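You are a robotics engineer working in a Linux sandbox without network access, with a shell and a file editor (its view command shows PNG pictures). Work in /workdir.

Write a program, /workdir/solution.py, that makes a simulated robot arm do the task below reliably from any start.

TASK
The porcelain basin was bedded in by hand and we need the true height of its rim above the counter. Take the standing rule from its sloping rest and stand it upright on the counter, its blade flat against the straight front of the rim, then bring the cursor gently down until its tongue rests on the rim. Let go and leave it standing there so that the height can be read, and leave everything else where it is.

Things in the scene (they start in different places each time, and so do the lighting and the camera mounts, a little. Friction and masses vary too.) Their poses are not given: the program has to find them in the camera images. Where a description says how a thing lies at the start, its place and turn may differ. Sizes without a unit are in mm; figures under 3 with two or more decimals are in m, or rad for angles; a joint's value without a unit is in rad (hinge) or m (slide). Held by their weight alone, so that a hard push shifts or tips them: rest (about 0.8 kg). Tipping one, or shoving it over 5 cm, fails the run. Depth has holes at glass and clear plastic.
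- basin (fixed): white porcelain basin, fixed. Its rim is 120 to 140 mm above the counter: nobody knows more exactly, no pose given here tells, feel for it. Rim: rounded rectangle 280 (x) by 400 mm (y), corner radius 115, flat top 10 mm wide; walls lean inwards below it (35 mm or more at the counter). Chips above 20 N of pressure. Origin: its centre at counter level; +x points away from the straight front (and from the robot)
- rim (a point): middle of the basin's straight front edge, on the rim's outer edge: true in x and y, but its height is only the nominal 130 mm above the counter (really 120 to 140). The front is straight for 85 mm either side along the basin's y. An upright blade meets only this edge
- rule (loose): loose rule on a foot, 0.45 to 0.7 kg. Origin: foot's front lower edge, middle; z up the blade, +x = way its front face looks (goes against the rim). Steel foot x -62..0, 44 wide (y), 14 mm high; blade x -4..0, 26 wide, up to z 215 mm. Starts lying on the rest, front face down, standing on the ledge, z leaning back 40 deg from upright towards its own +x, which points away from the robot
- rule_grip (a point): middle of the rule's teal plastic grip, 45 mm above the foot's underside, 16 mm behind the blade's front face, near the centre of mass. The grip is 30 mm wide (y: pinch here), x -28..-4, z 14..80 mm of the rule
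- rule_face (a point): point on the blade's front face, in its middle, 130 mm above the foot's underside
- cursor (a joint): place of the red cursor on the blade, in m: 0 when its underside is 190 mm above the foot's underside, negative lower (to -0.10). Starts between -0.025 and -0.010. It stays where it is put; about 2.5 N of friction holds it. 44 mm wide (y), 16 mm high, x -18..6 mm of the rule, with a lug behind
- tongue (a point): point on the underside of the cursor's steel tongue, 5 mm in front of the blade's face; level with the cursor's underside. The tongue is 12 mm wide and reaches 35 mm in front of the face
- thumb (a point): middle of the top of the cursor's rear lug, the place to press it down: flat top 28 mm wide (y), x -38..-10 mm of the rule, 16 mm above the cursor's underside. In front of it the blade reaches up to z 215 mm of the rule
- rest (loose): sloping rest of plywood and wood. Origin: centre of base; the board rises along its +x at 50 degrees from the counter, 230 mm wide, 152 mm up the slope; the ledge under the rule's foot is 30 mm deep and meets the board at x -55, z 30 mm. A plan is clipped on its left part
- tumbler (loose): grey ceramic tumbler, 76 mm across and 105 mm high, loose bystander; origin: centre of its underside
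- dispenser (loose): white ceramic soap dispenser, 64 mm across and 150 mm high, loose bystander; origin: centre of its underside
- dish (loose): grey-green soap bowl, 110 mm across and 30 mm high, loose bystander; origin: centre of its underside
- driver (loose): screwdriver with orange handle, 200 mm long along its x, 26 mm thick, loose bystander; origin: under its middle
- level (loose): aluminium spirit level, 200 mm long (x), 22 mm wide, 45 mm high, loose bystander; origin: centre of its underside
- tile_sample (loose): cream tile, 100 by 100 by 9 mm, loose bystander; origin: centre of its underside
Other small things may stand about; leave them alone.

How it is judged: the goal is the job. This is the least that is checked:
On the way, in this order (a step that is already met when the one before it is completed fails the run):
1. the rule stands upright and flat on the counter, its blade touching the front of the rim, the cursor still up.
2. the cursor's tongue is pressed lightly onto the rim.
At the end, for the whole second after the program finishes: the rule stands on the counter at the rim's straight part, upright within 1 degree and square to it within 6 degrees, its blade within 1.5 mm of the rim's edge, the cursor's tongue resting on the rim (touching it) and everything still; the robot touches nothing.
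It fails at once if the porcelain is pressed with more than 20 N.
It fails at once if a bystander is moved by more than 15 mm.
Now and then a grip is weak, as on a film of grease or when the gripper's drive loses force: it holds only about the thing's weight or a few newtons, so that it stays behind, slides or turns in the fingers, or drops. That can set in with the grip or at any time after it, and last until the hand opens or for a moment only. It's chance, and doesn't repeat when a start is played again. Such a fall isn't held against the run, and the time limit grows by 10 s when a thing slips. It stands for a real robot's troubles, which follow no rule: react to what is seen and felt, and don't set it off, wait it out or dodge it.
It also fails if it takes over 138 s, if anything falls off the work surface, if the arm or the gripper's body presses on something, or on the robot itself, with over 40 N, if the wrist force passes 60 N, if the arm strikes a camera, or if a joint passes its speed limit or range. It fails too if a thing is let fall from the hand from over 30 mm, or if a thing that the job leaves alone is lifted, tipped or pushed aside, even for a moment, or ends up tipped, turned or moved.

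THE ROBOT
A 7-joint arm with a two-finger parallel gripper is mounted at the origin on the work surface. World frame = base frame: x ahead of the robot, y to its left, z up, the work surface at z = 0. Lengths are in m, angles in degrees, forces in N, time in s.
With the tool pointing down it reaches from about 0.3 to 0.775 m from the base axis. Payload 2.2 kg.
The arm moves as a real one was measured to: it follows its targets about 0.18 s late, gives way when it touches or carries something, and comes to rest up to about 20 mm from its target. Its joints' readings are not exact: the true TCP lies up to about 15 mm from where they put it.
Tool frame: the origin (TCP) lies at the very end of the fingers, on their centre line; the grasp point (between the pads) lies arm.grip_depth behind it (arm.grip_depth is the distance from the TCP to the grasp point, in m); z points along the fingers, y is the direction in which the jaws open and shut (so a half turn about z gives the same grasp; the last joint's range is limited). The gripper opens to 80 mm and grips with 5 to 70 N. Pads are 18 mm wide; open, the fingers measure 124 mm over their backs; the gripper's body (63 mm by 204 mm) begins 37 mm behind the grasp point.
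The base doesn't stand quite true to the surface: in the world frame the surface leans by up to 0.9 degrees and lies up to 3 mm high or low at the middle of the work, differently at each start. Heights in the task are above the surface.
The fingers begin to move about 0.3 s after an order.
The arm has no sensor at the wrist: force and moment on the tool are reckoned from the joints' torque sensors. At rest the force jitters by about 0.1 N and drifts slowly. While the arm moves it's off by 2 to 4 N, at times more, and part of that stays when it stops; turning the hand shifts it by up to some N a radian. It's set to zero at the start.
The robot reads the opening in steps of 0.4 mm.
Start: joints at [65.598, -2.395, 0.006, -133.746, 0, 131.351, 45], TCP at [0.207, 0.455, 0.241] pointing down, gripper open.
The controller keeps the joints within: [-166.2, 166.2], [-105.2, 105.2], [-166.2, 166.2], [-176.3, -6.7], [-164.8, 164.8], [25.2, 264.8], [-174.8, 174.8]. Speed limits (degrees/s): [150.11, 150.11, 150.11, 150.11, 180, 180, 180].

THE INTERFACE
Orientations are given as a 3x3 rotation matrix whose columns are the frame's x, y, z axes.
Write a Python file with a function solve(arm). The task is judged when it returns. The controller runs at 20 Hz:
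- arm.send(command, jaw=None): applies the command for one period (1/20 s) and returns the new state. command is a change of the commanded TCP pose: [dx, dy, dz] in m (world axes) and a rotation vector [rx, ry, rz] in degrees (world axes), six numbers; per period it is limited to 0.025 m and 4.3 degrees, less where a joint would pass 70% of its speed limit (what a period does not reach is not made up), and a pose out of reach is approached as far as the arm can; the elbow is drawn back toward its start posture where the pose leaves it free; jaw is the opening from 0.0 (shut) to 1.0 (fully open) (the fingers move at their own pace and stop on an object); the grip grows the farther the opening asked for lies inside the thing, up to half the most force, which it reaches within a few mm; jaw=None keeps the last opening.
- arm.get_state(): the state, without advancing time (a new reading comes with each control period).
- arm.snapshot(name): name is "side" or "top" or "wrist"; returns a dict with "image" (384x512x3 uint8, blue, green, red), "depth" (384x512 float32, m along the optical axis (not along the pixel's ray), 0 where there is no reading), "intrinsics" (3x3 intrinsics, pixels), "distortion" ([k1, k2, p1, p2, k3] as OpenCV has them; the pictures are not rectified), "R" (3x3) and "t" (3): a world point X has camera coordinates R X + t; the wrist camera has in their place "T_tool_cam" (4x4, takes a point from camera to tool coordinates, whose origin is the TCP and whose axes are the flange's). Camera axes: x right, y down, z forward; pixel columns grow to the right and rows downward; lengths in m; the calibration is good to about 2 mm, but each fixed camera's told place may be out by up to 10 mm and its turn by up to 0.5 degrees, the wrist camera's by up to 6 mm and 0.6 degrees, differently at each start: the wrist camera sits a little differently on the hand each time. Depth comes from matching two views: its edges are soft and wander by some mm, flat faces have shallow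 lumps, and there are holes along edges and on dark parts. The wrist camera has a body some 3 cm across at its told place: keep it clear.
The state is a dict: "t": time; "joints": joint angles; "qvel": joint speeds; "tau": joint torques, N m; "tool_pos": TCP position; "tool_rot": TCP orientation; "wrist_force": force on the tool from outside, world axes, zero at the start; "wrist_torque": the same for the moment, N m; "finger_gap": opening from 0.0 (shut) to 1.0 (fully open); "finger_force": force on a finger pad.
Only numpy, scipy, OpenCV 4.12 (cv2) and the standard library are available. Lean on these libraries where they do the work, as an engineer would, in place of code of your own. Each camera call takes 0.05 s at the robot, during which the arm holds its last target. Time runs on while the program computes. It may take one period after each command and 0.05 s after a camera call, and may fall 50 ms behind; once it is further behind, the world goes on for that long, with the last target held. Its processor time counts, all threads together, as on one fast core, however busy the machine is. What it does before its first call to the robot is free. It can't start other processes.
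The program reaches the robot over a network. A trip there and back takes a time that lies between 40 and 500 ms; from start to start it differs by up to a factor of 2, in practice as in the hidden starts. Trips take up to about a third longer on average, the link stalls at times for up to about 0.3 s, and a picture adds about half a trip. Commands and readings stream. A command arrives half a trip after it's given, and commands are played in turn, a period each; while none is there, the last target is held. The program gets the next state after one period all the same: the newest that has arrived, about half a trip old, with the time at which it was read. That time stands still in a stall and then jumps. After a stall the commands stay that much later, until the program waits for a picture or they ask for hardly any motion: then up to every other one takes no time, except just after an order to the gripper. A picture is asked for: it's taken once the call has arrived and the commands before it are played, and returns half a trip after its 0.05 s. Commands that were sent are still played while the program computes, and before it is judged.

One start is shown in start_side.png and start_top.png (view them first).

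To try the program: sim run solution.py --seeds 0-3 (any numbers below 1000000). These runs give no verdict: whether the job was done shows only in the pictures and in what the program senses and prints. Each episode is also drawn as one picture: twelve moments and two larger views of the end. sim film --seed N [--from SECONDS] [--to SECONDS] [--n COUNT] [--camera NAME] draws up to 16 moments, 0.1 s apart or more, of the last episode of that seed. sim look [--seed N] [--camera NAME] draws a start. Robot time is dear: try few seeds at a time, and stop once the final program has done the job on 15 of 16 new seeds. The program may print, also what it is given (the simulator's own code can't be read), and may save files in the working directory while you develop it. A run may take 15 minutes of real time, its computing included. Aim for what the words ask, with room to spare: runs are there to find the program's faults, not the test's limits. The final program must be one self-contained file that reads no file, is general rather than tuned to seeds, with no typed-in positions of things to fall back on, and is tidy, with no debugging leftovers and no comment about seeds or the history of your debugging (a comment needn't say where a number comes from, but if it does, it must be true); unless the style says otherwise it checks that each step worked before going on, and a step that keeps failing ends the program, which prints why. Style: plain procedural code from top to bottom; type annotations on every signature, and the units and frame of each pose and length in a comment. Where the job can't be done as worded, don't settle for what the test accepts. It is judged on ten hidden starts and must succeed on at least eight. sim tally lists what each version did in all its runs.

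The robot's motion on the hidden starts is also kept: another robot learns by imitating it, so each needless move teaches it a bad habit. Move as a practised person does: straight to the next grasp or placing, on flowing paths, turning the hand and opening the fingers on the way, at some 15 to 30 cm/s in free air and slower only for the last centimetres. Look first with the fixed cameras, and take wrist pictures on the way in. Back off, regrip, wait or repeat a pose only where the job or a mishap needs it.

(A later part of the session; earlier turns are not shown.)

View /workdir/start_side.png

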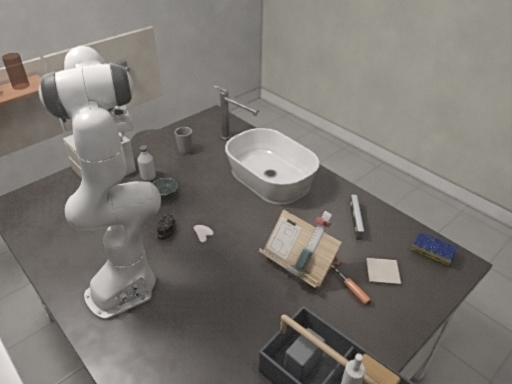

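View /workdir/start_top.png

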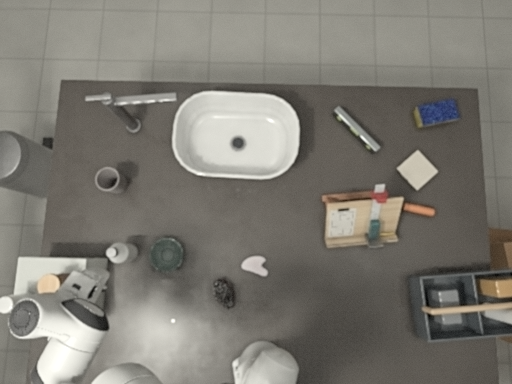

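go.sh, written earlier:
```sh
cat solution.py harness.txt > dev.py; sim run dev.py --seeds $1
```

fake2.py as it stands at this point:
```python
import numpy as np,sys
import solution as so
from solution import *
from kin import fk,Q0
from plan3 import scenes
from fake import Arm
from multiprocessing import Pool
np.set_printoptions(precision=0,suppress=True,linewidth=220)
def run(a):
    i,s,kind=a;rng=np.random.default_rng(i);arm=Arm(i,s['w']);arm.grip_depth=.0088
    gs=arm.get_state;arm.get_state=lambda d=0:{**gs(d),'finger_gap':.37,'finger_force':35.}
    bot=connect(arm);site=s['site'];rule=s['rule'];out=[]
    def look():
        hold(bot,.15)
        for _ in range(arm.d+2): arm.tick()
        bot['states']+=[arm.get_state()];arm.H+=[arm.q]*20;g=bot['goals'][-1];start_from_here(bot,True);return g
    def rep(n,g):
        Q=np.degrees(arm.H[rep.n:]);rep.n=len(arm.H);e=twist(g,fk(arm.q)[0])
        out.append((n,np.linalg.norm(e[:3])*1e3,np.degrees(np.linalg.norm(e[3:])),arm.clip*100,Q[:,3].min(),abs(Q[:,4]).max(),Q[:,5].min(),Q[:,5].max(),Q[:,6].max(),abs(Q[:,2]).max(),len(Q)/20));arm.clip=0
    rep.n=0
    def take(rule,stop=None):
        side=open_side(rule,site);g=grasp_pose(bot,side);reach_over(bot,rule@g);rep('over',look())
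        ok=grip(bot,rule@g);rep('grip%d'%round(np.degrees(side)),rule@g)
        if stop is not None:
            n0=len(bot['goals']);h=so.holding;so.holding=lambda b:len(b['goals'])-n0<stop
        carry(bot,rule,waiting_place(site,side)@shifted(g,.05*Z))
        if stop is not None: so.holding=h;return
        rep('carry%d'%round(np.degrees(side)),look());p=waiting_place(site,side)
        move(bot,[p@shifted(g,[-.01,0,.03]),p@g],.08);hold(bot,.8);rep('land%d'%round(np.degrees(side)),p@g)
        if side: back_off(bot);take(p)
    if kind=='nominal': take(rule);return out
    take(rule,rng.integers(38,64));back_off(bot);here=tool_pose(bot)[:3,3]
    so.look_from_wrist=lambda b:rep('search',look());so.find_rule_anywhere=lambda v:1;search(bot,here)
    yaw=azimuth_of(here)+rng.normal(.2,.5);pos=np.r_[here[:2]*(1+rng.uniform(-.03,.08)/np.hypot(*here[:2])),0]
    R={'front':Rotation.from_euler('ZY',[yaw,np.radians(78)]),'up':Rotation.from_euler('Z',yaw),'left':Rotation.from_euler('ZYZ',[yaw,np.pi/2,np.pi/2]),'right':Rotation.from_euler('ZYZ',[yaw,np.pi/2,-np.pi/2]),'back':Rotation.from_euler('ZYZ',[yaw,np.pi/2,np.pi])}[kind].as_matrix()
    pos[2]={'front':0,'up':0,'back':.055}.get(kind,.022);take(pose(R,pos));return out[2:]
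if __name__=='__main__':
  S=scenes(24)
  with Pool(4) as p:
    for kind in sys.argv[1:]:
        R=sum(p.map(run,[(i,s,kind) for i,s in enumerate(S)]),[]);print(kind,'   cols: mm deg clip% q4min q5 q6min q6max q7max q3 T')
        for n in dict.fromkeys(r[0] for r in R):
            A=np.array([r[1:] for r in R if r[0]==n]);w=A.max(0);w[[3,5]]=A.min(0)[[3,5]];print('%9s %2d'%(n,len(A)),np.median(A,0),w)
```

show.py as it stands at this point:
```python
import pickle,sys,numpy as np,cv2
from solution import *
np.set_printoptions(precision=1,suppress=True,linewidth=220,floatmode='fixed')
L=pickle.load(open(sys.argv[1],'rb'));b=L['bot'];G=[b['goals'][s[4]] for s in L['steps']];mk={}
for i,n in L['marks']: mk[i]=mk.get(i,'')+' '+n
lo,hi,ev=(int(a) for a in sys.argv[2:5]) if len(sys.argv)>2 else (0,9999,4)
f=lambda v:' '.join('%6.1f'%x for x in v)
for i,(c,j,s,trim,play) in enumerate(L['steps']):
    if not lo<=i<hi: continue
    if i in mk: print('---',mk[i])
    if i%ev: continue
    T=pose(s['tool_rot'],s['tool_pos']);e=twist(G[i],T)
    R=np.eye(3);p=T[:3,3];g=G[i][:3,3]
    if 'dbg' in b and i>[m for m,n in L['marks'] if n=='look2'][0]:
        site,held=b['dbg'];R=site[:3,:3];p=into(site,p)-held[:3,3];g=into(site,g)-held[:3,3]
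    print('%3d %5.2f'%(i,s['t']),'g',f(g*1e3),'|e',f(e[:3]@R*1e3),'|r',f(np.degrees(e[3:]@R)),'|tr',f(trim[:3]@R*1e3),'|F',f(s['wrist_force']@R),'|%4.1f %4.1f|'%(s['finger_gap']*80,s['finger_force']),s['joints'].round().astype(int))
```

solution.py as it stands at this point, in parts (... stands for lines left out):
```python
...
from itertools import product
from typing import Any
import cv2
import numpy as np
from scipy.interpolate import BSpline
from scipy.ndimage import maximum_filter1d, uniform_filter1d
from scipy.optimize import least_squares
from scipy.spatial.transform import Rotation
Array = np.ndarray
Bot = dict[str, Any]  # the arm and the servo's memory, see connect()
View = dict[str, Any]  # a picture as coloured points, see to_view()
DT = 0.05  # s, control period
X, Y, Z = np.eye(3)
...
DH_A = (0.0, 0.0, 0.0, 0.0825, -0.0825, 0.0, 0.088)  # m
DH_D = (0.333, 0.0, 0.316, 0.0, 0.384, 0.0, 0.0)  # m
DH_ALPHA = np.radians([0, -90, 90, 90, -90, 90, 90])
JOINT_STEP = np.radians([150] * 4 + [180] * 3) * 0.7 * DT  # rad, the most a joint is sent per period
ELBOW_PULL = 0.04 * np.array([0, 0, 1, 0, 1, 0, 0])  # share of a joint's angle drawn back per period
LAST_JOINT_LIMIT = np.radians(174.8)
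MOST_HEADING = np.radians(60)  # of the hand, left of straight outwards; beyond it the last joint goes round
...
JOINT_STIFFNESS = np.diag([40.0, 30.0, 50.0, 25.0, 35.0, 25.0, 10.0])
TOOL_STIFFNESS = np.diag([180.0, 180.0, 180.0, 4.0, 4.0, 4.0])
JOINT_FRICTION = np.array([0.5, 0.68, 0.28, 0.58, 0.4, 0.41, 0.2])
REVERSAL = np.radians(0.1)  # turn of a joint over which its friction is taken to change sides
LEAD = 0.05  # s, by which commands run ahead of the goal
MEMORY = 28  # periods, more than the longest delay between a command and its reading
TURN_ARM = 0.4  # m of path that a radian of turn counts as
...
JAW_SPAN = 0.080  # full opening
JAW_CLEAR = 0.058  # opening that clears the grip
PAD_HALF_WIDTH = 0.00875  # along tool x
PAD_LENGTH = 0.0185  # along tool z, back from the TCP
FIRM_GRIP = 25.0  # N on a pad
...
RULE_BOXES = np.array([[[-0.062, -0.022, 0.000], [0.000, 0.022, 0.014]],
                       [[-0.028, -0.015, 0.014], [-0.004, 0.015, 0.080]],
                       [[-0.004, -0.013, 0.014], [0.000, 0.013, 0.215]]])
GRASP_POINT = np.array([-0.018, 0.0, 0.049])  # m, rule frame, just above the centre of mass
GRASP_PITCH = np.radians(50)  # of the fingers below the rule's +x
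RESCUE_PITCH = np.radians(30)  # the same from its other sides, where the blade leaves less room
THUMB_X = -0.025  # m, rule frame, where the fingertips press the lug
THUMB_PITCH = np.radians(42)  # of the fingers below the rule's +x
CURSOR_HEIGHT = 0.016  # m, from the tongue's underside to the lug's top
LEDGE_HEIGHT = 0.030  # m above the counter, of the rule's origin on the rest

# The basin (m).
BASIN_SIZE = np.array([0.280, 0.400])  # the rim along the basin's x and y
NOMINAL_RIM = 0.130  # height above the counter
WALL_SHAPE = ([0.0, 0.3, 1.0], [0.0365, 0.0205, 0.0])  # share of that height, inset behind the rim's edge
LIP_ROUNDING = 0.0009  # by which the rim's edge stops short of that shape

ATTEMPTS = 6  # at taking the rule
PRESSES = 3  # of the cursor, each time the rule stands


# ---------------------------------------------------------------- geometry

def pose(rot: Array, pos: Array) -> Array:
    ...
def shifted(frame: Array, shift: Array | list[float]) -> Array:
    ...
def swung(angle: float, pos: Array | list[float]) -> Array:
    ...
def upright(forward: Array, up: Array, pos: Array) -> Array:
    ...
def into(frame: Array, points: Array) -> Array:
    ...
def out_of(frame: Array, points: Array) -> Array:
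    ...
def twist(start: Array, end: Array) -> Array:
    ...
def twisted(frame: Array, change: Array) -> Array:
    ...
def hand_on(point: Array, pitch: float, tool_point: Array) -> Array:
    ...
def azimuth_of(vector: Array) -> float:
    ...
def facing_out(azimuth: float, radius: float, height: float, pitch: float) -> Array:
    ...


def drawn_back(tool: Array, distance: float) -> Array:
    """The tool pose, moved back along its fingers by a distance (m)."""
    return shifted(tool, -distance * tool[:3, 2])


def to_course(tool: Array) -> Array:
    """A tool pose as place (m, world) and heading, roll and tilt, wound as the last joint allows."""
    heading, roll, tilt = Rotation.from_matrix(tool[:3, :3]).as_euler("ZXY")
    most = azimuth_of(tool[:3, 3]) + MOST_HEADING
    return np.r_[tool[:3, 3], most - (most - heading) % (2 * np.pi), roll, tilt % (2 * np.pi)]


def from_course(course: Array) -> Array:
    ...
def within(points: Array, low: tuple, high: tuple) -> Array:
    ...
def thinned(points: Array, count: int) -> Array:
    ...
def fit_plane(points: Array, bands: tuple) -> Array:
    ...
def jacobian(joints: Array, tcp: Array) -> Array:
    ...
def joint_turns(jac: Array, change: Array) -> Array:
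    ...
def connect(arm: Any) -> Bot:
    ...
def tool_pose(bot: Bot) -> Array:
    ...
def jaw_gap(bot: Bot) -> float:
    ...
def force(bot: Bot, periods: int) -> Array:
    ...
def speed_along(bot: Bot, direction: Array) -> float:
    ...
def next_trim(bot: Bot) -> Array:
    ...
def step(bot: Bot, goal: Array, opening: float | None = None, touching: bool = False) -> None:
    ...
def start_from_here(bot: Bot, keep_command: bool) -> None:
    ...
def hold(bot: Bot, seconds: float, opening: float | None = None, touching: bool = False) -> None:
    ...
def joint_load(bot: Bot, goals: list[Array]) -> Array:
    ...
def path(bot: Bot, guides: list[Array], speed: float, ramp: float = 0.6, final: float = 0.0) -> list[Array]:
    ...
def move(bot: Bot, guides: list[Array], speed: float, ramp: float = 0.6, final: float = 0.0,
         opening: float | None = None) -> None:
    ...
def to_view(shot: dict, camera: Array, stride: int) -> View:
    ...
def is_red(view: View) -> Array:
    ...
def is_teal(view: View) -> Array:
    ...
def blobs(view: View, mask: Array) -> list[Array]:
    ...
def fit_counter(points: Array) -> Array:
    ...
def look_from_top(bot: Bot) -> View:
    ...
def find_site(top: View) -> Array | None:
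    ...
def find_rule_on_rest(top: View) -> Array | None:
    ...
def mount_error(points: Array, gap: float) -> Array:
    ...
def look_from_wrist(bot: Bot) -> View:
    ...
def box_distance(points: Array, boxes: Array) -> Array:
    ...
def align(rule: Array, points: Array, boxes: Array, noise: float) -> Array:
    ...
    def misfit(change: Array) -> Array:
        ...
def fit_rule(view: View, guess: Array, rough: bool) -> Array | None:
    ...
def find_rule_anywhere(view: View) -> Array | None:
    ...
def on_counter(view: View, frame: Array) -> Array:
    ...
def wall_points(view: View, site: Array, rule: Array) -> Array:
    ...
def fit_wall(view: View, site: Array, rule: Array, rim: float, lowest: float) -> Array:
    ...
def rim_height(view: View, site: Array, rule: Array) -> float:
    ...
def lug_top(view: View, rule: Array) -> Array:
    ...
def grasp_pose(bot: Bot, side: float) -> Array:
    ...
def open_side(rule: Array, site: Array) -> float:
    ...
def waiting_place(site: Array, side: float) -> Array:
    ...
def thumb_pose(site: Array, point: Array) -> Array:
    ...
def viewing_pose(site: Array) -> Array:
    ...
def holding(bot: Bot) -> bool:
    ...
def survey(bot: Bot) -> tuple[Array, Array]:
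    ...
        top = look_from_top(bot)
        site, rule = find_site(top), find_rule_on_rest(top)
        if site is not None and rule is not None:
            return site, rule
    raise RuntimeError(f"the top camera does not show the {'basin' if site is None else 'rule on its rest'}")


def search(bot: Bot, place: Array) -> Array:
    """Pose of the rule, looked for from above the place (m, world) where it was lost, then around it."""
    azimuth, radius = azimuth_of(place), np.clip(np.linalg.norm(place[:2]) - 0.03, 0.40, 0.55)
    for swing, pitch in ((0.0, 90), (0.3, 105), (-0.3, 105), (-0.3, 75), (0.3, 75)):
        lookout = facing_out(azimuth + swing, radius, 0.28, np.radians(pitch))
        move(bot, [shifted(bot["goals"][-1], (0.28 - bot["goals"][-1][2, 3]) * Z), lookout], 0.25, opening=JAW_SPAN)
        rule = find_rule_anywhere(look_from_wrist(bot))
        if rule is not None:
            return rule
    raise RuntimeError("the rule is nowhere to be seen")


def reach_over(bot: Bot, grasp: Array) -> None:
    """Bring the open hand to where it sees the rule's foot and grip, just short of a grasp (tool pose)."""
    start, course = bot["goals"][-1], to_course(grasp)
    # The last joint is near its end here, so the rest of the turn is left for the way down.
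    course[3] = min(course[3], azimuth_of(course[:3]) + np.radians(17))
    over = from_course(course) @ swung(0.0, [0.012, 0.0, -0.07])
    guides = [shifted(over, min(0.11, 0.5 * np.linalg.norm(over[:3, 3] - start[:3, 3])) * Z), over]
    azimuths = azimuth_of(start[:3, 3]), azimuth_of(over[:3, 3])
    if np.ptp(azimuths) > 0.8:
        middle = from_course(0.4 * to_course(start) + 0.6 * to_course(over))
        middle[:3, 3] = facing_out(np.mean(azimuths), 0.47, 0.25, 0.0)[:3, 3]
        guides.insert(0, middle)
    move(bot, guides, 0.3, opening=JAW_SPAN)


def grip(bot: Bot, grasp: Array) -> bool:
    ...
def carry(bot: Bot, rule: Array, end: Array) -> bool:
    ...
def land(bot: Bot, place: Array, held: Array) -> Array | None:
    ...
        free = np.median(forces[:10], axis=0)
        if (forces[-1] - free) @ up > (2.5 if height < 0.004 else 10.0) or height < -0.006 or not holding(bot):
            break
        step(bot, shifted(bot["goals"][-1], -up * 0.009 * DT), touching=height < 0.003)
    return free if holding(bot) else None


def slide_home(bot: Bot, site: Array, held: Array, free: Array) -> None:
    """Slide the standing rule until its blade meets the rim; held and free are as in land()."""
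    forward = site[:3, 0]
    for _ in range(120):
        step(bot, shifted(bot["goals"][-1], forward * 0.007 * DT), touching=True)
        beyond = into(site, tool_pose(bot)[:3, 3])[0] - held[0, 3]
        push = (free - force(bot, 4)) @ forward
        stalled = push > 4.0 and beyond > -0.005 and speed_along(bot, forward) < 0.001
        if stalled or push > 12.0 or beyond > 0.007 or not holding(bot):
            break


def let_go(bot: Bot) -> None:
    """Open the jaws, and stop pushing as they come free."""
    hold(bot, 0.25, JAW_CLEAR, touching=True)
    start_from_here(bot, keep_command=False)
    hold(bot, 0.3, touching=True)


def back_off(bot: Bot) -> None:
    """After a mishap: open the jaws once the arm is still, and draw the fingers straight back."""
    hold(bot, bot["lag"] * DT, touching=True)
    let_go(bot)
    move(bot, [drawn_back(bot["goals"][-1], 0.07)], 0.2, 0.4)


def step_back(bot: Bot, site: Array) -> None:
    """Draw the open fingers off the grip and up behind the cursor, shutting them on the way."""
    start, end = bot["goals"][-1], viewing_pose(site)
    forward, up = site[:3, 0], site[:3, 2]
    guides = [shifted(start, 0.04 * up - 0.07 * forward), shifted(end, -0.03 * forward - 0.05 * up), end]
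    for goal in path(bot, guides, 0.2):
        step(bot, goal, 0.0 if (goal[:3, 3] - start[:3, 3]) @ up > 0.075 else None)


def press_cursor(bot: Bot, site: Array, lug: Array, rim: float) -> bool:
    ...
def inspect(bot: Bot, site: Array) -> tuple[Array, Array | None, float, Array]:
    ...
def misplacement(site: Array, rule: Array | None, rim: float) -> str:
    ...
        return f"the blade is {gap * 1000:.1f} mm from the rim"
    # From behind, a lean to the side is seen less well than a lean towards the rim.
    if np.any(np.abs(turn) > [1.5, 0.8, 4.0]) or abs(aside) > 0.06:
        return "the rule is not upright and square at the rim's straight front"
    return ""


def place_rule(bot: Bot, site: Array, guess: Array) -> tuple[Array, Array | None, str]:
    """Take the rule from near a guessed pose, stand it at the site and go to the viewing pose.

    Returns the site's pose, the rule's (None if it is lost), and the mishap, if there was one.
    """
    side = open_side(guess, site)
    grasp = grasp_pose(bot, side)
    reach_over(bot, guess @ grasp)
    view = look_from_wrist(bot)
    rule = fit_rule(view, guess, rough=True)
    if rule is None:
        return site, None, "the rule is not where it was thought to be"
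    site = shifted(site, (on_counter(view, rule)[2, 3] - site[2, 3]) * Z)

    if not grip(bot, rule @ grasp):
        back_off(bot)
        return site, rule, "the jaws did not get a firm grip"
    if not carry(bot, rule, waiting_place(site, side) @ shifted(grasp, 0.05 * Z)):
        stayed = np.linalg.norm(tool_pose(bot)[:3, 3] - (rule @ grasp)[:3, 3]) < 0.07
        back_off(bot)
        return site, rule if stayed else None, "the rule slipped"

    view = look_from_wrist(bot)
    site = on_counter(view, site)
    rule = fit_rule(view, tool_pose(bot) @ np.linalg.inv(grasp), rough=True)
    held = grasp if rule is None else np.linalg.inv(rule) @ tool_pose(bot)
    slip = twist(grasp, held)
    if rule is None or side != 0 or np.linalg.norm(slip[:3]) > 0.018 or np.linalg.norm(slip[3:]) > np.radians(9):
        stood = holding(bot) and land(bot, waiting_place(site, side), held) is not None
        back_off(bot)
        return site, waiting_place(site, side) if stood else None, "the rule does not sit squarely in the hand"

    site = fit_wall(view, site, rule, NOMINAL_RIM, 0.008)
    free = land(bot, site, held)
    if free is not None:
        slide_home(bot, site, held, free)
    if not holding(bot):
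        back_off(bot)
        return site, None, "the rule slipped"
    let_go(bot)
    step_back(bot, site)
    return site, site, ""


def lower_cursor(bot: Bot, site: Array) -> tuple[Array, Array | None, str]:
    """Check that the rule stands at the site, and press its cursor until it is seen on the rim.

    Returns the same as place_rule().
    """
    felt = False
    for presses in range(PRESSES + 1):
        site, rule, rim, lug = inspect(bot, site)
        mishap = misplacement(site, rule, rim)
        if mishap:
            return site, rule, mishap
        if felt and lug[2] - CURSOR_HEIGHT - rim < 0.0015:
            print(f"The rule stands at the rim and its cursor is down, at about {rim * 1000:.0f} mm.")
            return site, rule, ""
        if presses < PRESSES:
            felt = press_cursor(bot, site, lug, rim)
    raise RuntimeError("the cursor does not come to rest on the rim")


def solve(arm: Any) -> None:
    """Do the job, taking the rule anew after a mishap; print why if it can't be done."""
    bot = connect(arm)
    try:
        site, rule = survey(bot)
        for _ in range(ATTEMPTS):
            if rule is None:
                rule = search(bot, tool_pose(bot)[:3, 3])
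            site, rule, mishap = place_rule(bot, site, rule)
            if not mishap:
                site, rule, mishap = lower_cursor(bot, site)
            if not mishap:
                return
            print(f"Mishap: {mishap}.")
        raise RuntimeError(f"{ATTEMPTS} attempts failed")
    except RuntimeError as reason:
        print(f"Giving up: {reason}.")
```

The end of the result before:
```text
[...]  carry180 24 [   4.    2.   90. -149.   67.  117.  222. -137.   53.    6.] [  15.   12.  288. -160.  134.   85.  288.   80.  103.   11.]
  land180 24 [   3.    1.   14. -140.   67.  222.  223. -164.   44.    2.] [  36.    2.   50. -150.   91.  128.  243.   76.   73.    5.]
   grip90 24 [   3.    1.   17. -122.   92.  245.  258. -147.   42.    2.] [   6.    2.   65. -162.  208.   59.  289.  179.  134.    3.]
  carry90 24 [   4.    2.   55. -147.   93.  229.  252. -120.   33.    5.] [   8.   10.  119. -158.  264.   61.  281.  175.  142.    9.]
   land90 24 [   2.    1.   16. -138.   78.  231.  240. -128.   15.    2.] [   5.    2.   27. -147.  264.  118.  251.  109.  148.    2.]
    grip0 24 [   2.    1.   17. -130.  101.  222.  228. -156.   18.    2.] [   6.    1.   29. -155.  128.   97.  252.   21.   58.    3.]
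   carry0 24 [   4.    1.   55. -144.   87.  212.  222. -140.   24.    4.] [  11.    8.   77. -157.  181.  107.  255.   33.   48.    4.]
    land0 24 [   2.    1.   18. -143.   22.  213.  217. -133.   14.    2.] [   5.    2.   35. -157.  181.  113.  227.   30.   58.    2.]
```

```bash
cd /workdir && python3 - <<'E'
s=open('solution.py').read()
def rep(a,b):
    global s
    assert s.count(a)==1,(s.count(a),a)
    s=s.replace(a,b)
rep('''def to_course(''','''def pitch_of(tool: Array) -> float:
    """Angle of a tool pose's fingers below its heading."""
    return float(to_course(tool)[5] - np.pi / 2)


def to_course(''')
i=s.index('def search(');j=s.index('def reach_over')
s=s[:i]+'''def perch(azimuth: float, pitch: float) -> Array:
    """Tool pose high and near the base, where the hand can be tipped without the wrist flipping over."""
    return facing_out(azimuth, PR, PZ, pitch)


def search(bot: Bot) -> Array:
    """Pose of the rule, looked for from above the place where the hand lost it, then around that."""
    start = bot["goals"][-1]
    azimuth, radius = azimuth_of(start[:3, 3]), np.linalg.norm(start[:2, 3])
    if pitch_of(start) < np.radians(PT):
        guides = [facing_out(azimuth, radius - 0.05, start[2, 3] + 0.05, np.radians(PL)), perch(azimuth, np.radians(PL)), perch(azimuth, np.radians(60))]
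    else:
        guides = [facing_out(azimuth, radius, start[2, 3] + 0.03, np.radians(100))]
    for swing in (-0.1, -0.6, 0.4, -1.0):
        move(bot, guides + [perch(azimuth + swing, np.radians(85))], 0.25, opening=JAW_SPAN)
        rule, guides = find_rule_anywhere(look_from_wrist(bot)), []
        if rule is not None:
            return rule
    raise RuntimeError("the rule is nowhere to be seen")


'''+s[j:]
rep('''    if np.ptp(azimuths) > 0.8:''','''    if pitch_of(start) - pitch_of(over) > np.radians(25):
        guides = [perch(azimuths[1], np.radians(PL)), facing_out(azimuths[1], PR, PZ-.04, np.radians(PL))] + guides
    elif np.ptp(azimuths) > 0.8:''')
rep("search(bot, tool_pose(bot)[:3, 3])","search(bot)")
rep("ATTEMPTS = 6","PR,PZ,PT,PL=.37,.32,58,35\nATTEMPTS = 6")
open('solution.py','w').write(s)
s=open('fake2.py').read()
rep("back_off(bot);here","hold(bot,.6,touching=True);let_go(bot);here")
rep("search(bot,here)","search(bot)")
rep("i,s,kind=a;","i,s,kind,par=a;[setattr(so,k,v) for k,v in par.items()];")
rep("for kind in sys.argv[1:]:","for kind,par in product(sys.argv[2:],eval(sys.argv[1])):")
rep("(i,s,kind) for","(i,s,kind,par) for")
rep("print(kind,","print(kind,par,")
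rep("rng.integers(38,64)","rng.integers(38,90)")
open('fake2.py','w').write(s)
E
OMP_NUM_THREADS=1 python3 fake2.py "[dict(PR=.37,PZ=.32,PT=58,PL=35),dict(PR=.34,PZ=.32,PT=64,PL=35),dict(PR=.37,PZ=.38,PT=64,PL=30)]" front up
```

```text
front {'PR': 0.37, 'PZ': 0.32, 'PT': 58, 'PL': 35}    cols: mm deg clip% q4min q5 q6min q6max q7max q3 T
   search 24 [   2.    1.   69. -179.   17.  123.  228. -125.   15.    9.] [   6.    1.   96. -182.   28.  121.  234. -104.   34.   10.]
     over 24 [   3.    1.   58. -153.    8.   90.  123. -133.    4.    4.] [  30.    2.  233. -154.   31.   65.  124.  -92.   11.    6.]
    grip0 24 [   4.    1.   16.  -91.   11.   90.  106. -142.    4.    2.] [   5.    1.   68. -112.   31.   57.  120.  -92.   11.    3.]
   carry0 24 [   3.    2.   60. -147.   16.  106.  211. -127.   19.    5.] [   7.    4.   82. -157.   30.   51.  219.  -91.   34.    5.]
    land0 24 [   2.    0.   16. -147.   12.  211.  218. -135.   18.    2.] [   3.    1.   19. -157.   30.  109.  227. -111.   32.    2.]
front {'PR': 0.34, 'PZ': 0.32, 'PT': 64, 'PL': 35}    cols: mm deg clip% q4min q5 q6min q6max q7max q3 T
   search 24 [   2.    1.   68. -184.   17.  121.  229. -125.   15.   10.] [   6.    1.   96. -186.   28.  119.  235. -104.   34.   11.]
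     over 24 [   3.    1.   61. -157.    8.   90.  121. -133.    4.    4.] [  30.    2.  208. -158.   31.   65.  122.  -92.   10.    6.]
    grip0 24 [   3.    1.   16.  -91.   11.   90.  106. -141.    4.    2.] [   5.    1.   59. -112.   31.   57.  120.  -92.   11.    3.]
   carry0 24 [   3.    2.   60. -147.   17.  106.  211. -127.   19.    5.] [   7.    4.   83. -157.   30.   51.  219.  -91.   35.    5.]
    land0 24 [   2.    0.   16. -147.   12.  211.  218. -135.   18.    2.] [   3.    1.   19. -157.   30.  109.  227. -111.   33.    2.]
front {'PR': 0.37, 'PZ': 0.38, 'PT': 64, 'PL': 30}    cols: mm deg clip% q4min q5 q6min q6max q7max q3 T
   search 24 [   2.    1.   68. -179.   17.  113.  233. -125.   15.   10.] [   5.    2.   96. -182.   28.  112.  239. -104.   34.   11.]
     over 24 [   3.    1.   53. -146.    8.   90.  113. -133.    4.    4.] [  30.    2.  183. -147.   31.   65.  114.  -92.   10.    6.]
    grip0 24 [   3.    1.   16.  -91.   11.   90.  105. -142.    4.    2.] [   5.    1.   82. -112.   31.   57.  120.  -92.   11.    3.]
   carry0 24 [   3.    1.   60. -147.   16.  105.  211. -127.   19.    5.] [   7.    4.   83. -157.   30.   51.  219.  -91.   34.    5.]
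    land0 24 [   2.    0.   16. -147.   12.  211.  218. -135.   18.    2.] [   3.    1.   19. -157.   30.  109.  228. -111.   32.    2.]
up {'PR': 0.37, 'PZ': 0.32, 'PT': 58, 'PL': 35}    cols: mm deg clip% q4min q5 q6min q6max q7max q3 T
   search 24 [   2.    1.   69. -179.   17.  123.  228. -125.   15.    9.] [   6.    1.   96. -182.   28.  121.  234. -104.   34.   10.]
     over 29 [   3.    1.   83. -184.   47.  123.  230. -128.   37.    5.] [  32.    2.  315. -186.  107.  121.  286.  -61.  120.    6.]
    grip0 24 [   2.    1.   22. -156.   40.  218.  220. -128.   20.    2.] [   4.    1.   28. -166.   94.  157.  237.  -58.  126.    3.]
   carry0 24 [   3.    1.   51. -148.   41.  214.  221. -131.   10.    3.] [   7.    3.   61. -157.   84.  163.  237.  -58.  132.    4.]
    land0 24 [   1.    0.   16. -146.   20.  214.  219. -130.    9.    2.] [   5.    1.   27. -157.   49.  206.  242.  -33.  130.    2.]
  grip-90  4 [   3.    1.   18. -139.   66.  232.  245. -132.   16.    1.] [   3.    2.   19. -141.   82.  229.  256. -120.   22.    2.]
 carry-90  4 [   4.    1.   60. -133.  107.  229.  242. -132.   21.    3.] [   5.    3.  100. -134.  110.  218.  262. -119.   28.    3.]
  land-90  4 [   2.    1.   14. -107.  107.  242.  243. -156.    6.    2.] [   3.    1.   15. -115.  110.  238.  272. -150.   38.    2.]
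   grip90  1 [   2.    1.   25. -142.   22.  241.  247. -130.   10.    1.] [   2.    1.   25. -142.   22.  241.  247. -130.   10.    1.]
  carry90  1 [   3.    1.   46. -134.   68.  241.  243. -128.   10.    3.] [   3.    1.   46. -134.   68.  241.  243. -128.   10.    3.]
   land90  1 [   3.    0.   16. -132.   68.  243.  247. -128.   11.    2.] [   3.    0.   16. -132.   68.  243.  247. -128.   11.    2.]
up {'PR': 0.34, 'PZ': 0.32, 'PT': 64, 'PL': 35}    cols: mm deg clip% q4min q5 q6min q6max q7max q3 T
   search 24 [   2.    1.   68. -184.   17.  121.  229. -125.   15.   10.] [   6.    1.   96. -186.   28.  119.  235. -104.   34.   11.]
     over 29 [   3.    1.   80. -189.   45.  121.  228. -123.   50.    5.] [  29.    3.  303. -191.  107.  119.  288.  -16.  122.    7.]
    grip0 24 [   2.    1.   22. -154.   40.  217.  219. -122.   29.    2.] [   4.    1.   29. -172.   94.  157.  248.  -54.  133.    3.]
   carry0 24 [   4.    1.   48. -148.   43.  213.  222. -127.   14.    3.] [   9.    3.   61. -158.   84.  163.  257.  -51.  133.    4.]
    land0 24 [   2.    0.   16. -146.   26.  214.  219. -127.   11.    2.] [   4.    1.   27. -156.   51.  206.  273.  -20.  138.    2.]
  grip-90  4 [   3.    1.   19. -140.   51.  233.  246. -123.   25.    2.] [   4.    2.   25. -151.   74.  181.  261.  -32.  118.    2.]
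 carry-90  4 [   3.    1.   57. -134.   95.  223.  241. -122.   32.    3.] [   9.    2.  112. -145.  110.  163.  266.  -25.  118.    3.]
  land-90  4 [   2.    0.   14. -110.   95.  240.  242. -154.   24.    2.] [   3.    1.   16. -139.  110.  163.  274.  -17.  118.    2.]
   grip90  1 [   2.    1.   25. -142.   22.  241.  247. -129.   10.    1.] [   2.    1.   25. -142.   22.  241.  247. -129.   10.    1.]
  carry90  1 [   3.    1.   46. -134.   68.  241.  243. -127.   10.    3.] [   3.    1.   46. -134.   68.  241.  243. -127.   10.    3.]
   land90  1 [   3.    0.   16. -132.   68.  243.  247. -127.   12.    2.] [   3.    0.   16. -132.   68.  243.  247. -127.   12.    2.]
up {'PR': 0.37, 'PZ': 0.38, 'PT': 64, 'PL': 30}    cols: mm deg clip% q4min q5 q6min q6max q7max q3 T
   search 24 [   2.    1.   68. -179.   17.  113.  233. -125.   15.   10.] [   5.    2.   96. -182.   28.  112.  239. -104.   34.   11.]
     over 29 [   3.    1.   82. -183.   42.  113.  224. -122.   64.    6.] [   7.    3.  207. -186.  107.  112.  269.  -16.  132.    7.]
    grip0 24 [   2.    1.   22. -152.   41.  218.  221. -124.   28.    2.] [   5.    1.   30. -171.   94.  157.  280.  -25.  144.    3.]
   carry0 24 [   4.    1.   47. -148.   43.  214.  222. -128.   13.    3.] [   9.    3.   62. -160.   84.  163.  282.   44.  149.    4.]
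    land0 24 [   1.    0.   17. -146.   27.  216.  222. -127.   12.    2.] [   4.    1.   27. -156.   56.  208.  276.   59.  149.    2.]
  grip-90  4 [   3.    1.   21. -146.   32.  218.  227.  -75.   69.    2.] [   4.    1.   25. -157.   72.  181.  252.  -33.  121.    2.]
 carry-90  4 [   2.    1.   63. -139.   61.  189.  223.  -72.   74.    3.] [   5.    3.  109. -147.  110.  160.  243.  -25.  118.    3.]
  land-90  4 [   2.    0.   13. -126.   62.  200.  201.  -88.   62.    2.] [   3.    1.   14. -139.  110.  160.  245.  -17.  118.    2.]
   grip90  1 [   3.    0.   25. -142.   23.  242.  247. -127.   13.    1.] [   3.    0.   25. -142.   23.  242.  247. -127.   13.    1.]
  carry90  1 [   2.    2.   46. -134.   68.  241.  244. -127.   12.    3.] [   2.    2.   46. -134.   68.  241.  244. -127.   12.    3.]
   land90  1 [   3.    0.   16. -132.   68.  244.  248. -127.   13.    2.] [   3.    0.   16. -132.   68.  244.  248. -127.   13.    2.]
```

```bash
cd /workdir && python3 - <<'E'
s=open('solution.py').read()
def rep(a,b):
    global s
    assert s.count(a)==1,(s.count(a),a)
    s=s.replace(a,b)
i=s.index('def perch(');j=s.index('def reach_over')
s=s[:i]+'''def search(bot: Bot) -> Array:
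    """Pose of the rule, looked for from above the place where the hand lost it, then around that."""
    start = bot["goals"][-1]
    azimuth, radius = azimuth_of(start[:3, 3]), np.linalg.norm(start[:2, 3])
    guides = [facing_out(azimuth, radius, max(start[2, 3], 0.1) + PZ, np.radians(PL))]
    if pitch_of(start) < np.radians(65):  # the way of carry(), backwards
        guides.insert(0, facing_out(azimuth, max(radius - PR, 0.46), PT, np.radians(75)))
    for swing in (-0.1, -0.6, 0.4, -1.0):
        move(bot, guides + [facing_out(azimuth + swing, 0.42, 0.28, np.pi / 2)], 0.25, opening=JAW_SPAN)
        rule, guides = find_rule_anywhere(look_from_wrist(bot)), []
        if rule is not None:
            return rule
    raise RuntimeError("the rule is nowhere to be seen")


'''+s[j:]
i=s.index('    if pitch_of(start) - pitch_of(over)');j=s.index('elif np.ptp(azimuths)')
s=s[:i]+'    if '+s[j+5:]
rep("PR,PZ,PT,PL=.37,.32,58,35","PR,PZ,PT,PL=.04,.02,.08,105")
rep('''def step_back(''','''def left_behind(bot: Bot, grasp: Array, site: Array) -> Array | None:
    """Where a rule that has just left the jaws will stand (its pose), or None if it will topple.

    grasp is the tool's pose in the rule's frame.
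    """
    rule = tool_pose(bot) @ np.linalg.inv(grasp)
    if rule[2, 2] < np.cos(np.radians(22)):
        return None
    return upright(rule[:3, 0], Z, np.r_[rule[:2, 3], site[2, 3]])


def step_back(''')
rep('''        back_off(bot)
        return site, rule if stayed else None, "the rule slipped"''','''        rule = rule if stayed else left_behind(bot, grasp, site)
        back_off(bot, rule is not None)
        return site, rule, "the rule slipped"''')
open('solution.py','w').write(s)
s=open('fake2.py').read()
rep("hold(bot,.6,touching=True);let_go(bot);here","st=left_behind(bot,grasp_pose(bot,0),site);hold(bot,.6,touching=True);let_go(bot);here")
rep("    so.look_from_wrist=","    if kind=='up':\n        if st is None: return []\n        back_off(bot);take(st@swung(rng.normal(0,.15),rng.uniform(-.015,.015,3)*[1,1,0]));return out[2:]\n    if st is not None: back_off(bot);reach_over(bot,st@grasp_pose(bot,0));look()\n    so.look_from_wrist=")
rep("rng.integers(38,90)","rng.integers(38,75);hold(bot,0")if 0 else None
open('fake2.py','w').write(s)
E
OMP_NUM_THREADS=1 python3 fake2.py "[dict(PR=.04,PZ=.02,PT=.08,PL=105),dict(PR=.0,PZ=.0,PT=.07,PL=115),dict(PR=.02,PZ=.02,PT=.06,PL=105)]" front;OMP_NUM_THREADS=1 python3 fake2.py "[{}]" up left right back
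```

```text
front {'PR': 0.04, 'PZ': 0.02, 'PT': 0.08, 'PL': 105}    cols: mm deg clip% q4min q5 q6min q6max q7max q3 T
   search 24 [   4.    1.   59. -161.   20.  126.  223. -125.   18.   13.] [   6.    1.   97. -170.   36.  124.  232. -104.   44.   13.]
     over 24 [   4.    1.   55. -145.    8.   90.  126. -134.    3.    4.] [  30.    2.  223. -146.   32.   65.  128.  -93.    7.    6.]
    grip0 24 [   3.    0.   16.  -91.   10.   90.  106. -142.    4.    2.] [   5.    1.   56. -112.   32.   57.  120.  -93.   11.    3.]
   carry0 24 [   3.    2.   60. -147.   16.  105.  210. -127.   21.    5.] [   7.    4.   86. -157.   30.   51.  219.  -90.   34.    5.]
    land0 24 [   2.    0.   16. -147.   11.  210.  218. -135.   20.    2.] [   4.    1.   20. -157.   30.  109.  227. -111.   32.    2.]
front {'PR': 0.0, 'PZ': 0.0, 'PT': 0.07, 'PL': 115}    cols: mm deg clip% q4min q5 q6min q6max q7max q3 T
   search 24 [   3.    1.   57. -161.   20.  127.  223. -125.   18.   13.] [   5.    2.   96. -170.   36.  124.  232. -104.   44.   14.]
     over 24 [   4.    1.   55. -146.    8.   90.  127. -134.    3.    4.] [  30.    2.  204. -146.   32.   65.  128.  -93.    6.    6.]
    grip0 24 [   3.    1.   15.  -91.   10.   90.  105. -142.    4.    2.] [   5.    1.   57. -112.   32.   57.  120.  -93.   11.    3.]
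   carry0 24 [   3.    2.   60. -147.   16.  105.  210. -127.   22.    5.] [   7.    4.   89. -157.   30.   51.  219.  -91.   34.    5.]
    land0 24 [   2.    0.   17. -147.   11.  210.  218. -135.   21.    2.] [   4.    1.   19. -157.   30.  109.  227. -111.   32.    2.]
front {'PR': 0.02, 'PZ': 0.02, 'PT': 0.06, 'PL': 105}    cols: mm deg clip% q4min q5 q6min q6max q7max q3 T
   search 24 [   3.    1.   58. -161.   20.  126.  223. -125.   18.   13.] [   6.    1.   98. -170.   36.  124.  232. -104.   44.   13.]
     over 24 [   4.    1.   56. -145.    8.   90.  126. -134.    4.    4.] [  30.    2.  219. -146.   32.   65.  127.  -93.    6.    6.]
    grip0 24 [   3.    1.   15.  -91.   10.   90.  106. -142.    4.    2.] [   5.    1.   59. -112.   32.   57.  120.  -93.   11.    3.]
   carry0 24 [   3.    2.   60. -147.   16.  105.  210. -127.   22.    5.] [   7.    4.   86. -157.   30.   51.  219.  -90.   34.    5.]
    land0 24 [   2.    0.   16. -147.   11.  210.  218. -135.   20.    2.] [   4.    1.   20. -157.   30.  109.  227. -111.   32.    2.]
up {}    cols: mm deg clip% q4min q5 q6min q6max q7max q3 T
     over 20 [   5.    1.   62. -163.   25.  144.  225. -123.   19.    9.] [   6.    2.   76. -171.   52.  140.  232. -104.   44.    9.]
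    grip0 20 [   3.    1.   22. -163.   12.  225.  225. -133.    9.    2.] [   4.    1.   25. -170.   52.  207.  232. -119.   24.    3.]
   carry0 20 [   3.    1.   46. -151.   16.  212.  225. -136.   11.    3.] [   6.    2.   60. -158.   41.  205.  231. -119.   23.    3.]
    land0 20 [   1.    0.   16. -147.   12.  213.  219. -133.    9.    2.] [   3.    1.   19. -156.   37.  205.  226. -118.   21.    2.]
left {}    cols: mm deg clip% q4min q5 q6min q6max q7max q3 T
   search 24 [   4.    1.   59. -161.   20.  126.  223. -125.   18.   13.] [   6.    1.   97. -170.   36.  124.  232. -104.   44.   13.]
     over 48 [   4.    1.   55. -147.   35.  122.  145. -118.   10.    5.] [   6.    4.  119. -169.  217.   76.  307.   69.  113.   10.]
  grip-90 24 [   3.    0.   14.  -94.    9.  101.  114. -143.    3.    2.] [   5.    2.   37. -114.   28.   78.  127.  -91.    8.    3.]
 carry-90 24 [   3.    2.   68. -152.   50.  114.  209.  -77.   58.    6.] [   9.    4.  112. -162.  117.   92.  237.   24.   69.    7.]
  land-90 24 [   2.    1.   14. -144.   39.  198.  200.  -69.   55.    2.] [   7.    2.   21. -158.  111.  134.  244.   30.   68.    2.]
    grip0 24 [   2.    1.   27. -153.   82.  218.  239. -113.   44.    3.] [   5.    1.   78. -168.  257.  152.  286.   78.  116.   19.]
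   carry0 24 [   3.    1.   60. -148.   72.  213.  219. -118.   10.    4.] [  12.    4.   91. -157.  257.  151.  300.   84.  116.   25.]
    land0 24 [   1.    0.   16. -147.   14.  213.  218. -131.   16.    2.] [   6.    1.   36. -157.  171.  164.  227.   37.   41.    2.]
right {}    cols: mm deg clip% q4min q5 q6min q6max q7max q3 T
   search 24 [   4.    1.   59. -161.   20.  126.  223. -125.   18.   13.] [   6.    1.   97. -170.   36.  124.  232. -104.   44.   13.]
     over 48 [   3.    1.   68. -148.   53.  102.  128. -134.   10.    5.] [   7.    4.  262. -167.  168.   11.  253.   84.  291.   10.]
   grip90 24 [   4.    0.   13.  -97.    9.  102.  115. -142.    3.    2.] [   5.    2.   34. -118.   28.   78.  126.  -88.    9.    3.]
  carry90 24 [   4.    1.   74. -153.   67.  115.  209. -141.   53.    6.] [  19.    4.  188. -163.   89.   87.  238.   78.   69.   11.]
   land90 24 [   2.    1.   14. -144.   68.  196.  201. -173.   52.    2.] [  38.    2.   70. -153.  266.   10.  242.   84.  291.   33.]
    grip0 24 [   3.    1.   19. -139.  111.  217.  225. -149.   44.    2.] [   5.    2.   46. -160.  156.   70.  260.   13.  113.    2.]
   carry0 24 [   2.    1.   52. -144.  107.  210.  218. -142.   42.    4.] [   5.    4.   74. -157.  179.   81.  261.   15.  113.    4.]
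    land0 24 [   3.    1.   18. -138.   56.  210.  212. -127.   30.    2.] [   4.    2.   35. -157.  180.   81.  227.    6.  121.    2.]
back {}    cols: mm deg clip% q4min q5 q6min q6max q7max q3 T
   search 24 [   4.    1.   59. -161.   20.  126.  223. -125.   18.   13.] [   6.    1.   97. -170.   36.  124.  232. -104.   44.   13.]
     over 72 [   4.    1.   67. -152.   87.  105.  164. -133.   26.    6.] [   8.    4.  375. -167.  264.   10.  316.   87.  291.   26.]
  grip180 24 [   3.    0.   14.  -97.    9.  100.  113. -143.    3.    2.] [   5.    1.   35. -116.   28.   77.  125.  -89.    9.    4.]
 carry180 24 [   4.    1.   73. -150.   68.  113.  206. -141.   53.    6.] [  15.    4.  184. -159.   89.   85.  233.   80.   71.   11.]
  land180 24 [   2.    1.   14. -141.   67.  193.  198. -173.   54.    2.] [  35.    2.   77. -150.  263.   16.  239.   87.  291.   32.]
   grip90 24 [   3.    1.   19. -126.  101.  241.  253. -147.   49.    2.] [   9.    2.   69. -162.  215.   59.  288.   24.   70.    3.]
  carry90 24 [   5.    2.   54. -148.  100.  226.  249. -121.   43.    5.] [   8.    5.   94. -158.  266.   25.  281.   80.  110.    9.]
   land90 24 [   2.    1.   15. -141.   77.  226.  240. -126.   16.    2.] [  25.    2.  160. -153.  266.   76.  316.   80.  119.   35.]
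    grip0 24 [   3.    1.   17. -133.  104.  225.  226. -156.   18.    2.] [   6.    1.   29. -160.  154.   70.  252.   21.  113.    2.]
   carry0 24 [   3.    1.   55. -143.  100.  211.  225. -143.   32.    4.] [   5.    3.   74. -157.  183.   81.  255.   34.  113.    4.]
    land0 24 [   2.    1.   18. -142.   40.  211.  216. -134.   18.    2.] [   5.    2.   37. -157.  182.   81.  227.   30.  122.    2.]
```

```bash
cd /workdir && python3 - <<'E'
s=open('solution.py').read()
def rep(a,b):
    global s
    assert s.count(a)==1,(s.count(a),a)
    s=s.replace(a,b)
def between(a,b,new):
    global s
    i=s.index(a);j=s.index(b,i) if b else len(s)
    s=s[:i]+new+s[j:]
rep("PR,PZ,PT,PL=.04,.02,.08,105\n","")
between('def search(','def reach_over','')
between('def back_off(','def left_behind','')
between('def place_rule','def lower_cursor','''def place_rule(bot: Bot, site: Array, guess: Array) -> tuple[Array, Array | None, str]:
    """Take the rule from near a guessed pose, stand it at the site and go to the viewing pose.

    Returns the site's pose, the rule's (None if it is lost), and the mishap, if there was one.
    """
    side = open_side(guess, site)
    grasp = grasp_pose(bot, side)
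    reach_over(bot, guess @ grasp)
    view = look_from_wrist(bot)
    rule = fit_rule(view, guess, rough=True)
    if rule is None:
        return site, None, "the rule is not where it was thought to be"
    site = shifted(site, (on_counter(view, rule)[2, 3] - site[2, 3]) * Z)

    if not grip(bot, rule @ grasp):
        return site, rule, "the jaws did not get a firm grip"
    if not carry(bot, rule, waiting_place(site, side) @ shifted(grasp, 0.05 * Z)):
        stayed = np.linalg.norm(tool_pose(bot)[:3, 3] - (rule @ grasp)[:3, 3]) < 0.07
        return site, rule if stayed else left_behind(bot, grasp, site), "the rule slipped on the way"

    view = look_from_wrist(bot)
    if not holding(bot):
        return site, left_behind(bot, grasp, site), "the rule slipped on the way"
    site = on_counter(view, site)
    rule = fit_rule(view, tool_pose(bot) @ np.linalg.inv(grasp), rough=True)
    held = grasp if rule is None else np.linalg.inv(rule) @ tool_pose(bot)
    slip = twist(grasp, held)
    if rule is None or side != 0 or np.linalg.norm(slip[:3]) > 0.018 or np.linalg.norm(slip[3:]) > np.radians(9):
        land(bot, waiting_place(site, side), held)
        return site, left_behind(bot, held, site), "the rule does not sit squarely in the hand"

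    site = fit_wall(view, site, rule, NOMINAL_RIM, 0.008)
    free = land(bot, site, held)
    if holding(bot):
        slide_home(bot, site, held, free)
    if not holding(bot):
        return site, left_behind(bot, held, site), "the rule slipped as it was set down"
    let_go(bot)
    step_back(bot, site)
    return site, site, ""


''')
between('def land(','def slide_home','''def land(bot: Bot, place: Array, held: Array) -> Array:
    """Stand the rule 10 mm behind a place (its pose); held is the tool's pose in the rule's frame.

    Returns the force (N, world axes) felt just before it touched down. Stops if the rule is lost.
    """
    up, forces = place[:3, 2], []
    guides = [place @ shifted(held, [-0.012, 0.0, 0.035]), place @ shifted(held, [-0.01, 0.0, 0.006])]
    for goal in path(bot, guides, 0.09, 0.5, final=0.009):
        step(bot, goal)
        if not holding(bot):
            break
    for _ in range(70):
        height = into(place, tool_pose(bot)[:3, 3])[2] - held[2, 3]
        forces.append(force(bot, 4))
        free = np.median(forces[:10], axis=0)
        if (forces[-1] - free) @ up > (2.5 if height < 0.004 else 10.0) or height < -0.006 or not holding(bot):
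            break
        step(bot, shifted(bot["goals"][-1], -up * 0.009 * DT), touching=height < 0.003)
    return free


''')
between('def solve(',None,'''def search(bot: Bot) -> Array:
    """Pose of the rule, looked for from above the place where the hand lost it, then around that."""
    start = bot["goals"][-1]
    azimuth, radius, guides = azimuth_of(start[:3, 3]), np.linalg.norm(start[:2, 3]), []
    if pitch_of(start) < np.radians(65):  # the way of carry(), backwards
        radius = max(radius - 0.06, min(radius, 0.45))
        guides.append(facing_out(azimuth, radius, 0.08, np.radians(75)))
    guides.append(facing_out(azimuth, radius, max(start[2, 3], 0.1) + 0.02, np.radians(105)))
    for swing in (-0.1, -0.6, 0.4, -1.0):
        move(bot, guides + [facing_out(azimuth + swing, 0.42, 0.28, np.pi / 2)], 0.25, opening=JAW_SPAN)
        rule, guides = find_rule_anywhere(look_from_wrist(bot)), []
        if rule is not None:
            return rule
    raise RuntimeError("the rule is nowhere to be seen")


def recover(bot: Bot, guess: Array | None) -> Array:
    """After a mishap: free the fingers, and return the guessed pose of the rule or search for it."""
    if holding(bot):
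        hold(bot, bot["lag"] * DT, touching=True)
        let_go(bot)
    if guess is None:
        return search(bot)
    if np.linalg.norm(into(guess, bot["goals"][-1][:3, 3]) - GRASP_POINT) < 0.06:
        move(bot, [drawn_back(bot["goals"][-1], 0.07)], 0.2, 0.4, opening=JAW_SPAN)
    return guess


def solve(arm: Any) -> None:
    """Do the job, taking the rule anew after a mishap; print why if it can't be done."""
    bot = connect(arm)
    try:
        site, rule = survey(bot)
        for attempt in range(ATTEMPTS):
            site, rule, mishap = place_rule(bot, site, recover(bot, rule) if attempt else rule)
            if not mishap:
                site, rule, mishap = lower_cursor(bot, site)
            if not mishap:
                return
            print(f"Mishap: {mishap}.")
        raise RuntimeError(f"{ATTEMPTS} attempts failed")
    except RuntimeError as reason:
        print(f"Giving up: {reason}.")
''')
open('solution.py','w').write(s)
s=open('fake2.py').read()
s=s.replace("back_off(bot)","move(bot,[drawn_back(bot['goals'][-1],.07)],.2,.4)")
open('fake2.py','w').write(s)
E
OMP_NUM_THREADS=1 python3 fake2.py "[{}]" nominal front
cat > harness.txt <<'E'


# ======== dev harness
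import pickle as _pk, traceback as _tb, zlib as _z
np.set_printoptions(precision=2,suppress=True,linewidth=200)
_L={'steps':[],'shots':[],'marks':[],'calls':[]}
_solve,_connect=solve,connect
def _d(a,b): t=twist(a,b);return np.r_[t[:3]@a[:3,:3]*1e3,np.degrees(t[3:]@a[:3,:3])]
def _wrap(n):
    f=globals()[n]
    def g(*a,**k):
        _L['marks'].append((len(_L['steps']),n));r=f(*a,**k);t=_L['bot']['states'][-1]['t']
        if n=='land': _L['bot']['dbg']=(a[1],a[2]);print('%.1f land held'%t,_d(grasp_pose(a[0],0),a[2]),'lag %.1f'%a[0]['lag'])
        if n=='slide_home': print('%.1f home'%t,(into(a[1],tool_pose(a[0])[:3,3])-a[2][:3,3])*1e3,(force(a[0],4)-a[3])@a[1][:3,:3])
        if n=='inspect' and r[1] is not None: print('%.1f insp'%t,_d(r[0],r[1]),'face %.2f rim %.1f tongue %.2f'%(into(r[0],out_of(r[1],r[2]*Z))[0]*1e3,r[2]*1e3,(r[3][2]-.016-r[2])*1e3))
        if n in('search','left_behind') and r is not None: print('%.1f'%t,n,r[:3,3],'x',r[:3,0],'z',r[:3,2])
        return r
    globals()[n]=g
for _n in 'reach_over grip carry land slide_home let_go step_back inspect press_cursor search recover left_behind'.split(): _wrap(_n)
def connect(arm):
    b=_connect(arm);_L['bot']=b;return b
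class _A:
    def __init__(s,a): s.a=a;s.grip_depth=a.grip_depth
    def get_state(s): return s.a.get_state()
    def send(s,c,jaw=None):
        if _DROP:
            m=[i for i,n in _L['marks'] if n==_DROP[0]]
            if m:
                k=len(_L['steps'])-m[0]-_DROP[1]
                if k==0: jaw=_DROP[3]/80
                if k==_DROP[2]: jaw=0.0
        st=s.a.send(c,jaw);b=_L['bot'];_L['steps'].append((np.array(c),jaw,st,b['trims'][-1].copy(),len(b['goals'])));return st
    def snapshot(s,n):
        p=s.a.snapshot(n);_L['shots'].append((n,len(_L['steps']),p,s.a.get_state()));return p
def solve(arm):
    try: _solve(_A(arm))
    except Exception: print(_tb.format_exc())
    b=_L.pop('bot');_L['bot']={k:v for k,v in b.items() if k!='arm'}
    name='data/r_%08x.pkl'%_z.crc32(_L['shots'][0][2]['t'].tobytes());_pk.dump(_L,open(name,'wb'));print(name)
E
echo '(cat solution.py harness.txt; echo "_DROP=${2:-None}") > dev.py; sim run dev.py --seeds $1' > go.sh
sed -i "s/if n=='look2'/if n=='land'/" show.py
```

```text
nominal {}    cols: mm deg clip% q4min q5 q6min q6max q7max q3 T
     over 24 [   9.    1.   64. -155.   19.  130.  148.   45.   51.    6.] [  15.    1.   81. -158.   24.  129.  151.   45.   58.    6.]
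    grip0 24 [   3.    1.   27. -145.   13.  148.  157. -155.   41.    2.] [   4.    1.   71. -155.   21.  144.  161. -133.   49.    3.]
   carry0 24 [   5.    1.   52. -152.   16.  143.  213. -123.   19.    5.] [   9.    2.   96. -161.   29.  140.  221.  -99.   41.    6.]
    land0 24 [   2.    0.   15. -148.   12.  213.  218. -130.   11.    2.] [   4.    1.   18. -158.   29.  202.  227.  -99.   41.    2.]
front {}    cols: mm deg clip% q4min q5 q6min q6max q7max q3 T
   search 24 [   3.    1.   60. -161.   20.  127.  223. -125.   18.   12.] [   7.    2.  104. -170.   36.  124.  232. -104.   45.   12.]
     over 24 [   4.    1.   56. -145.    8.   90.  127. -134.    4.    4.] [  30.    3.  234. -147.   32.   65.  128.  -93.    7.    6.]
    grip0 24 [   4.    1.   16.  -91.    9.   90.  106. -142.    4.    2.] [   5.    1.   49. -112.   32.   57.  120.  -93.   11.    4.]
   carry0 24 [   3.    2.   61. -147.   17.  106.  210. -127.   22.    5.] [   7.    4.   86. -157.   30.   51.  219.  -90.   34.    5.]
    land0 24 [   2.    0.   16. -147.   11.  210.  218. -135.   20.    2.] [   4.    1.   20. -157.   30.  109.  227. -111.   32.    2.]
```

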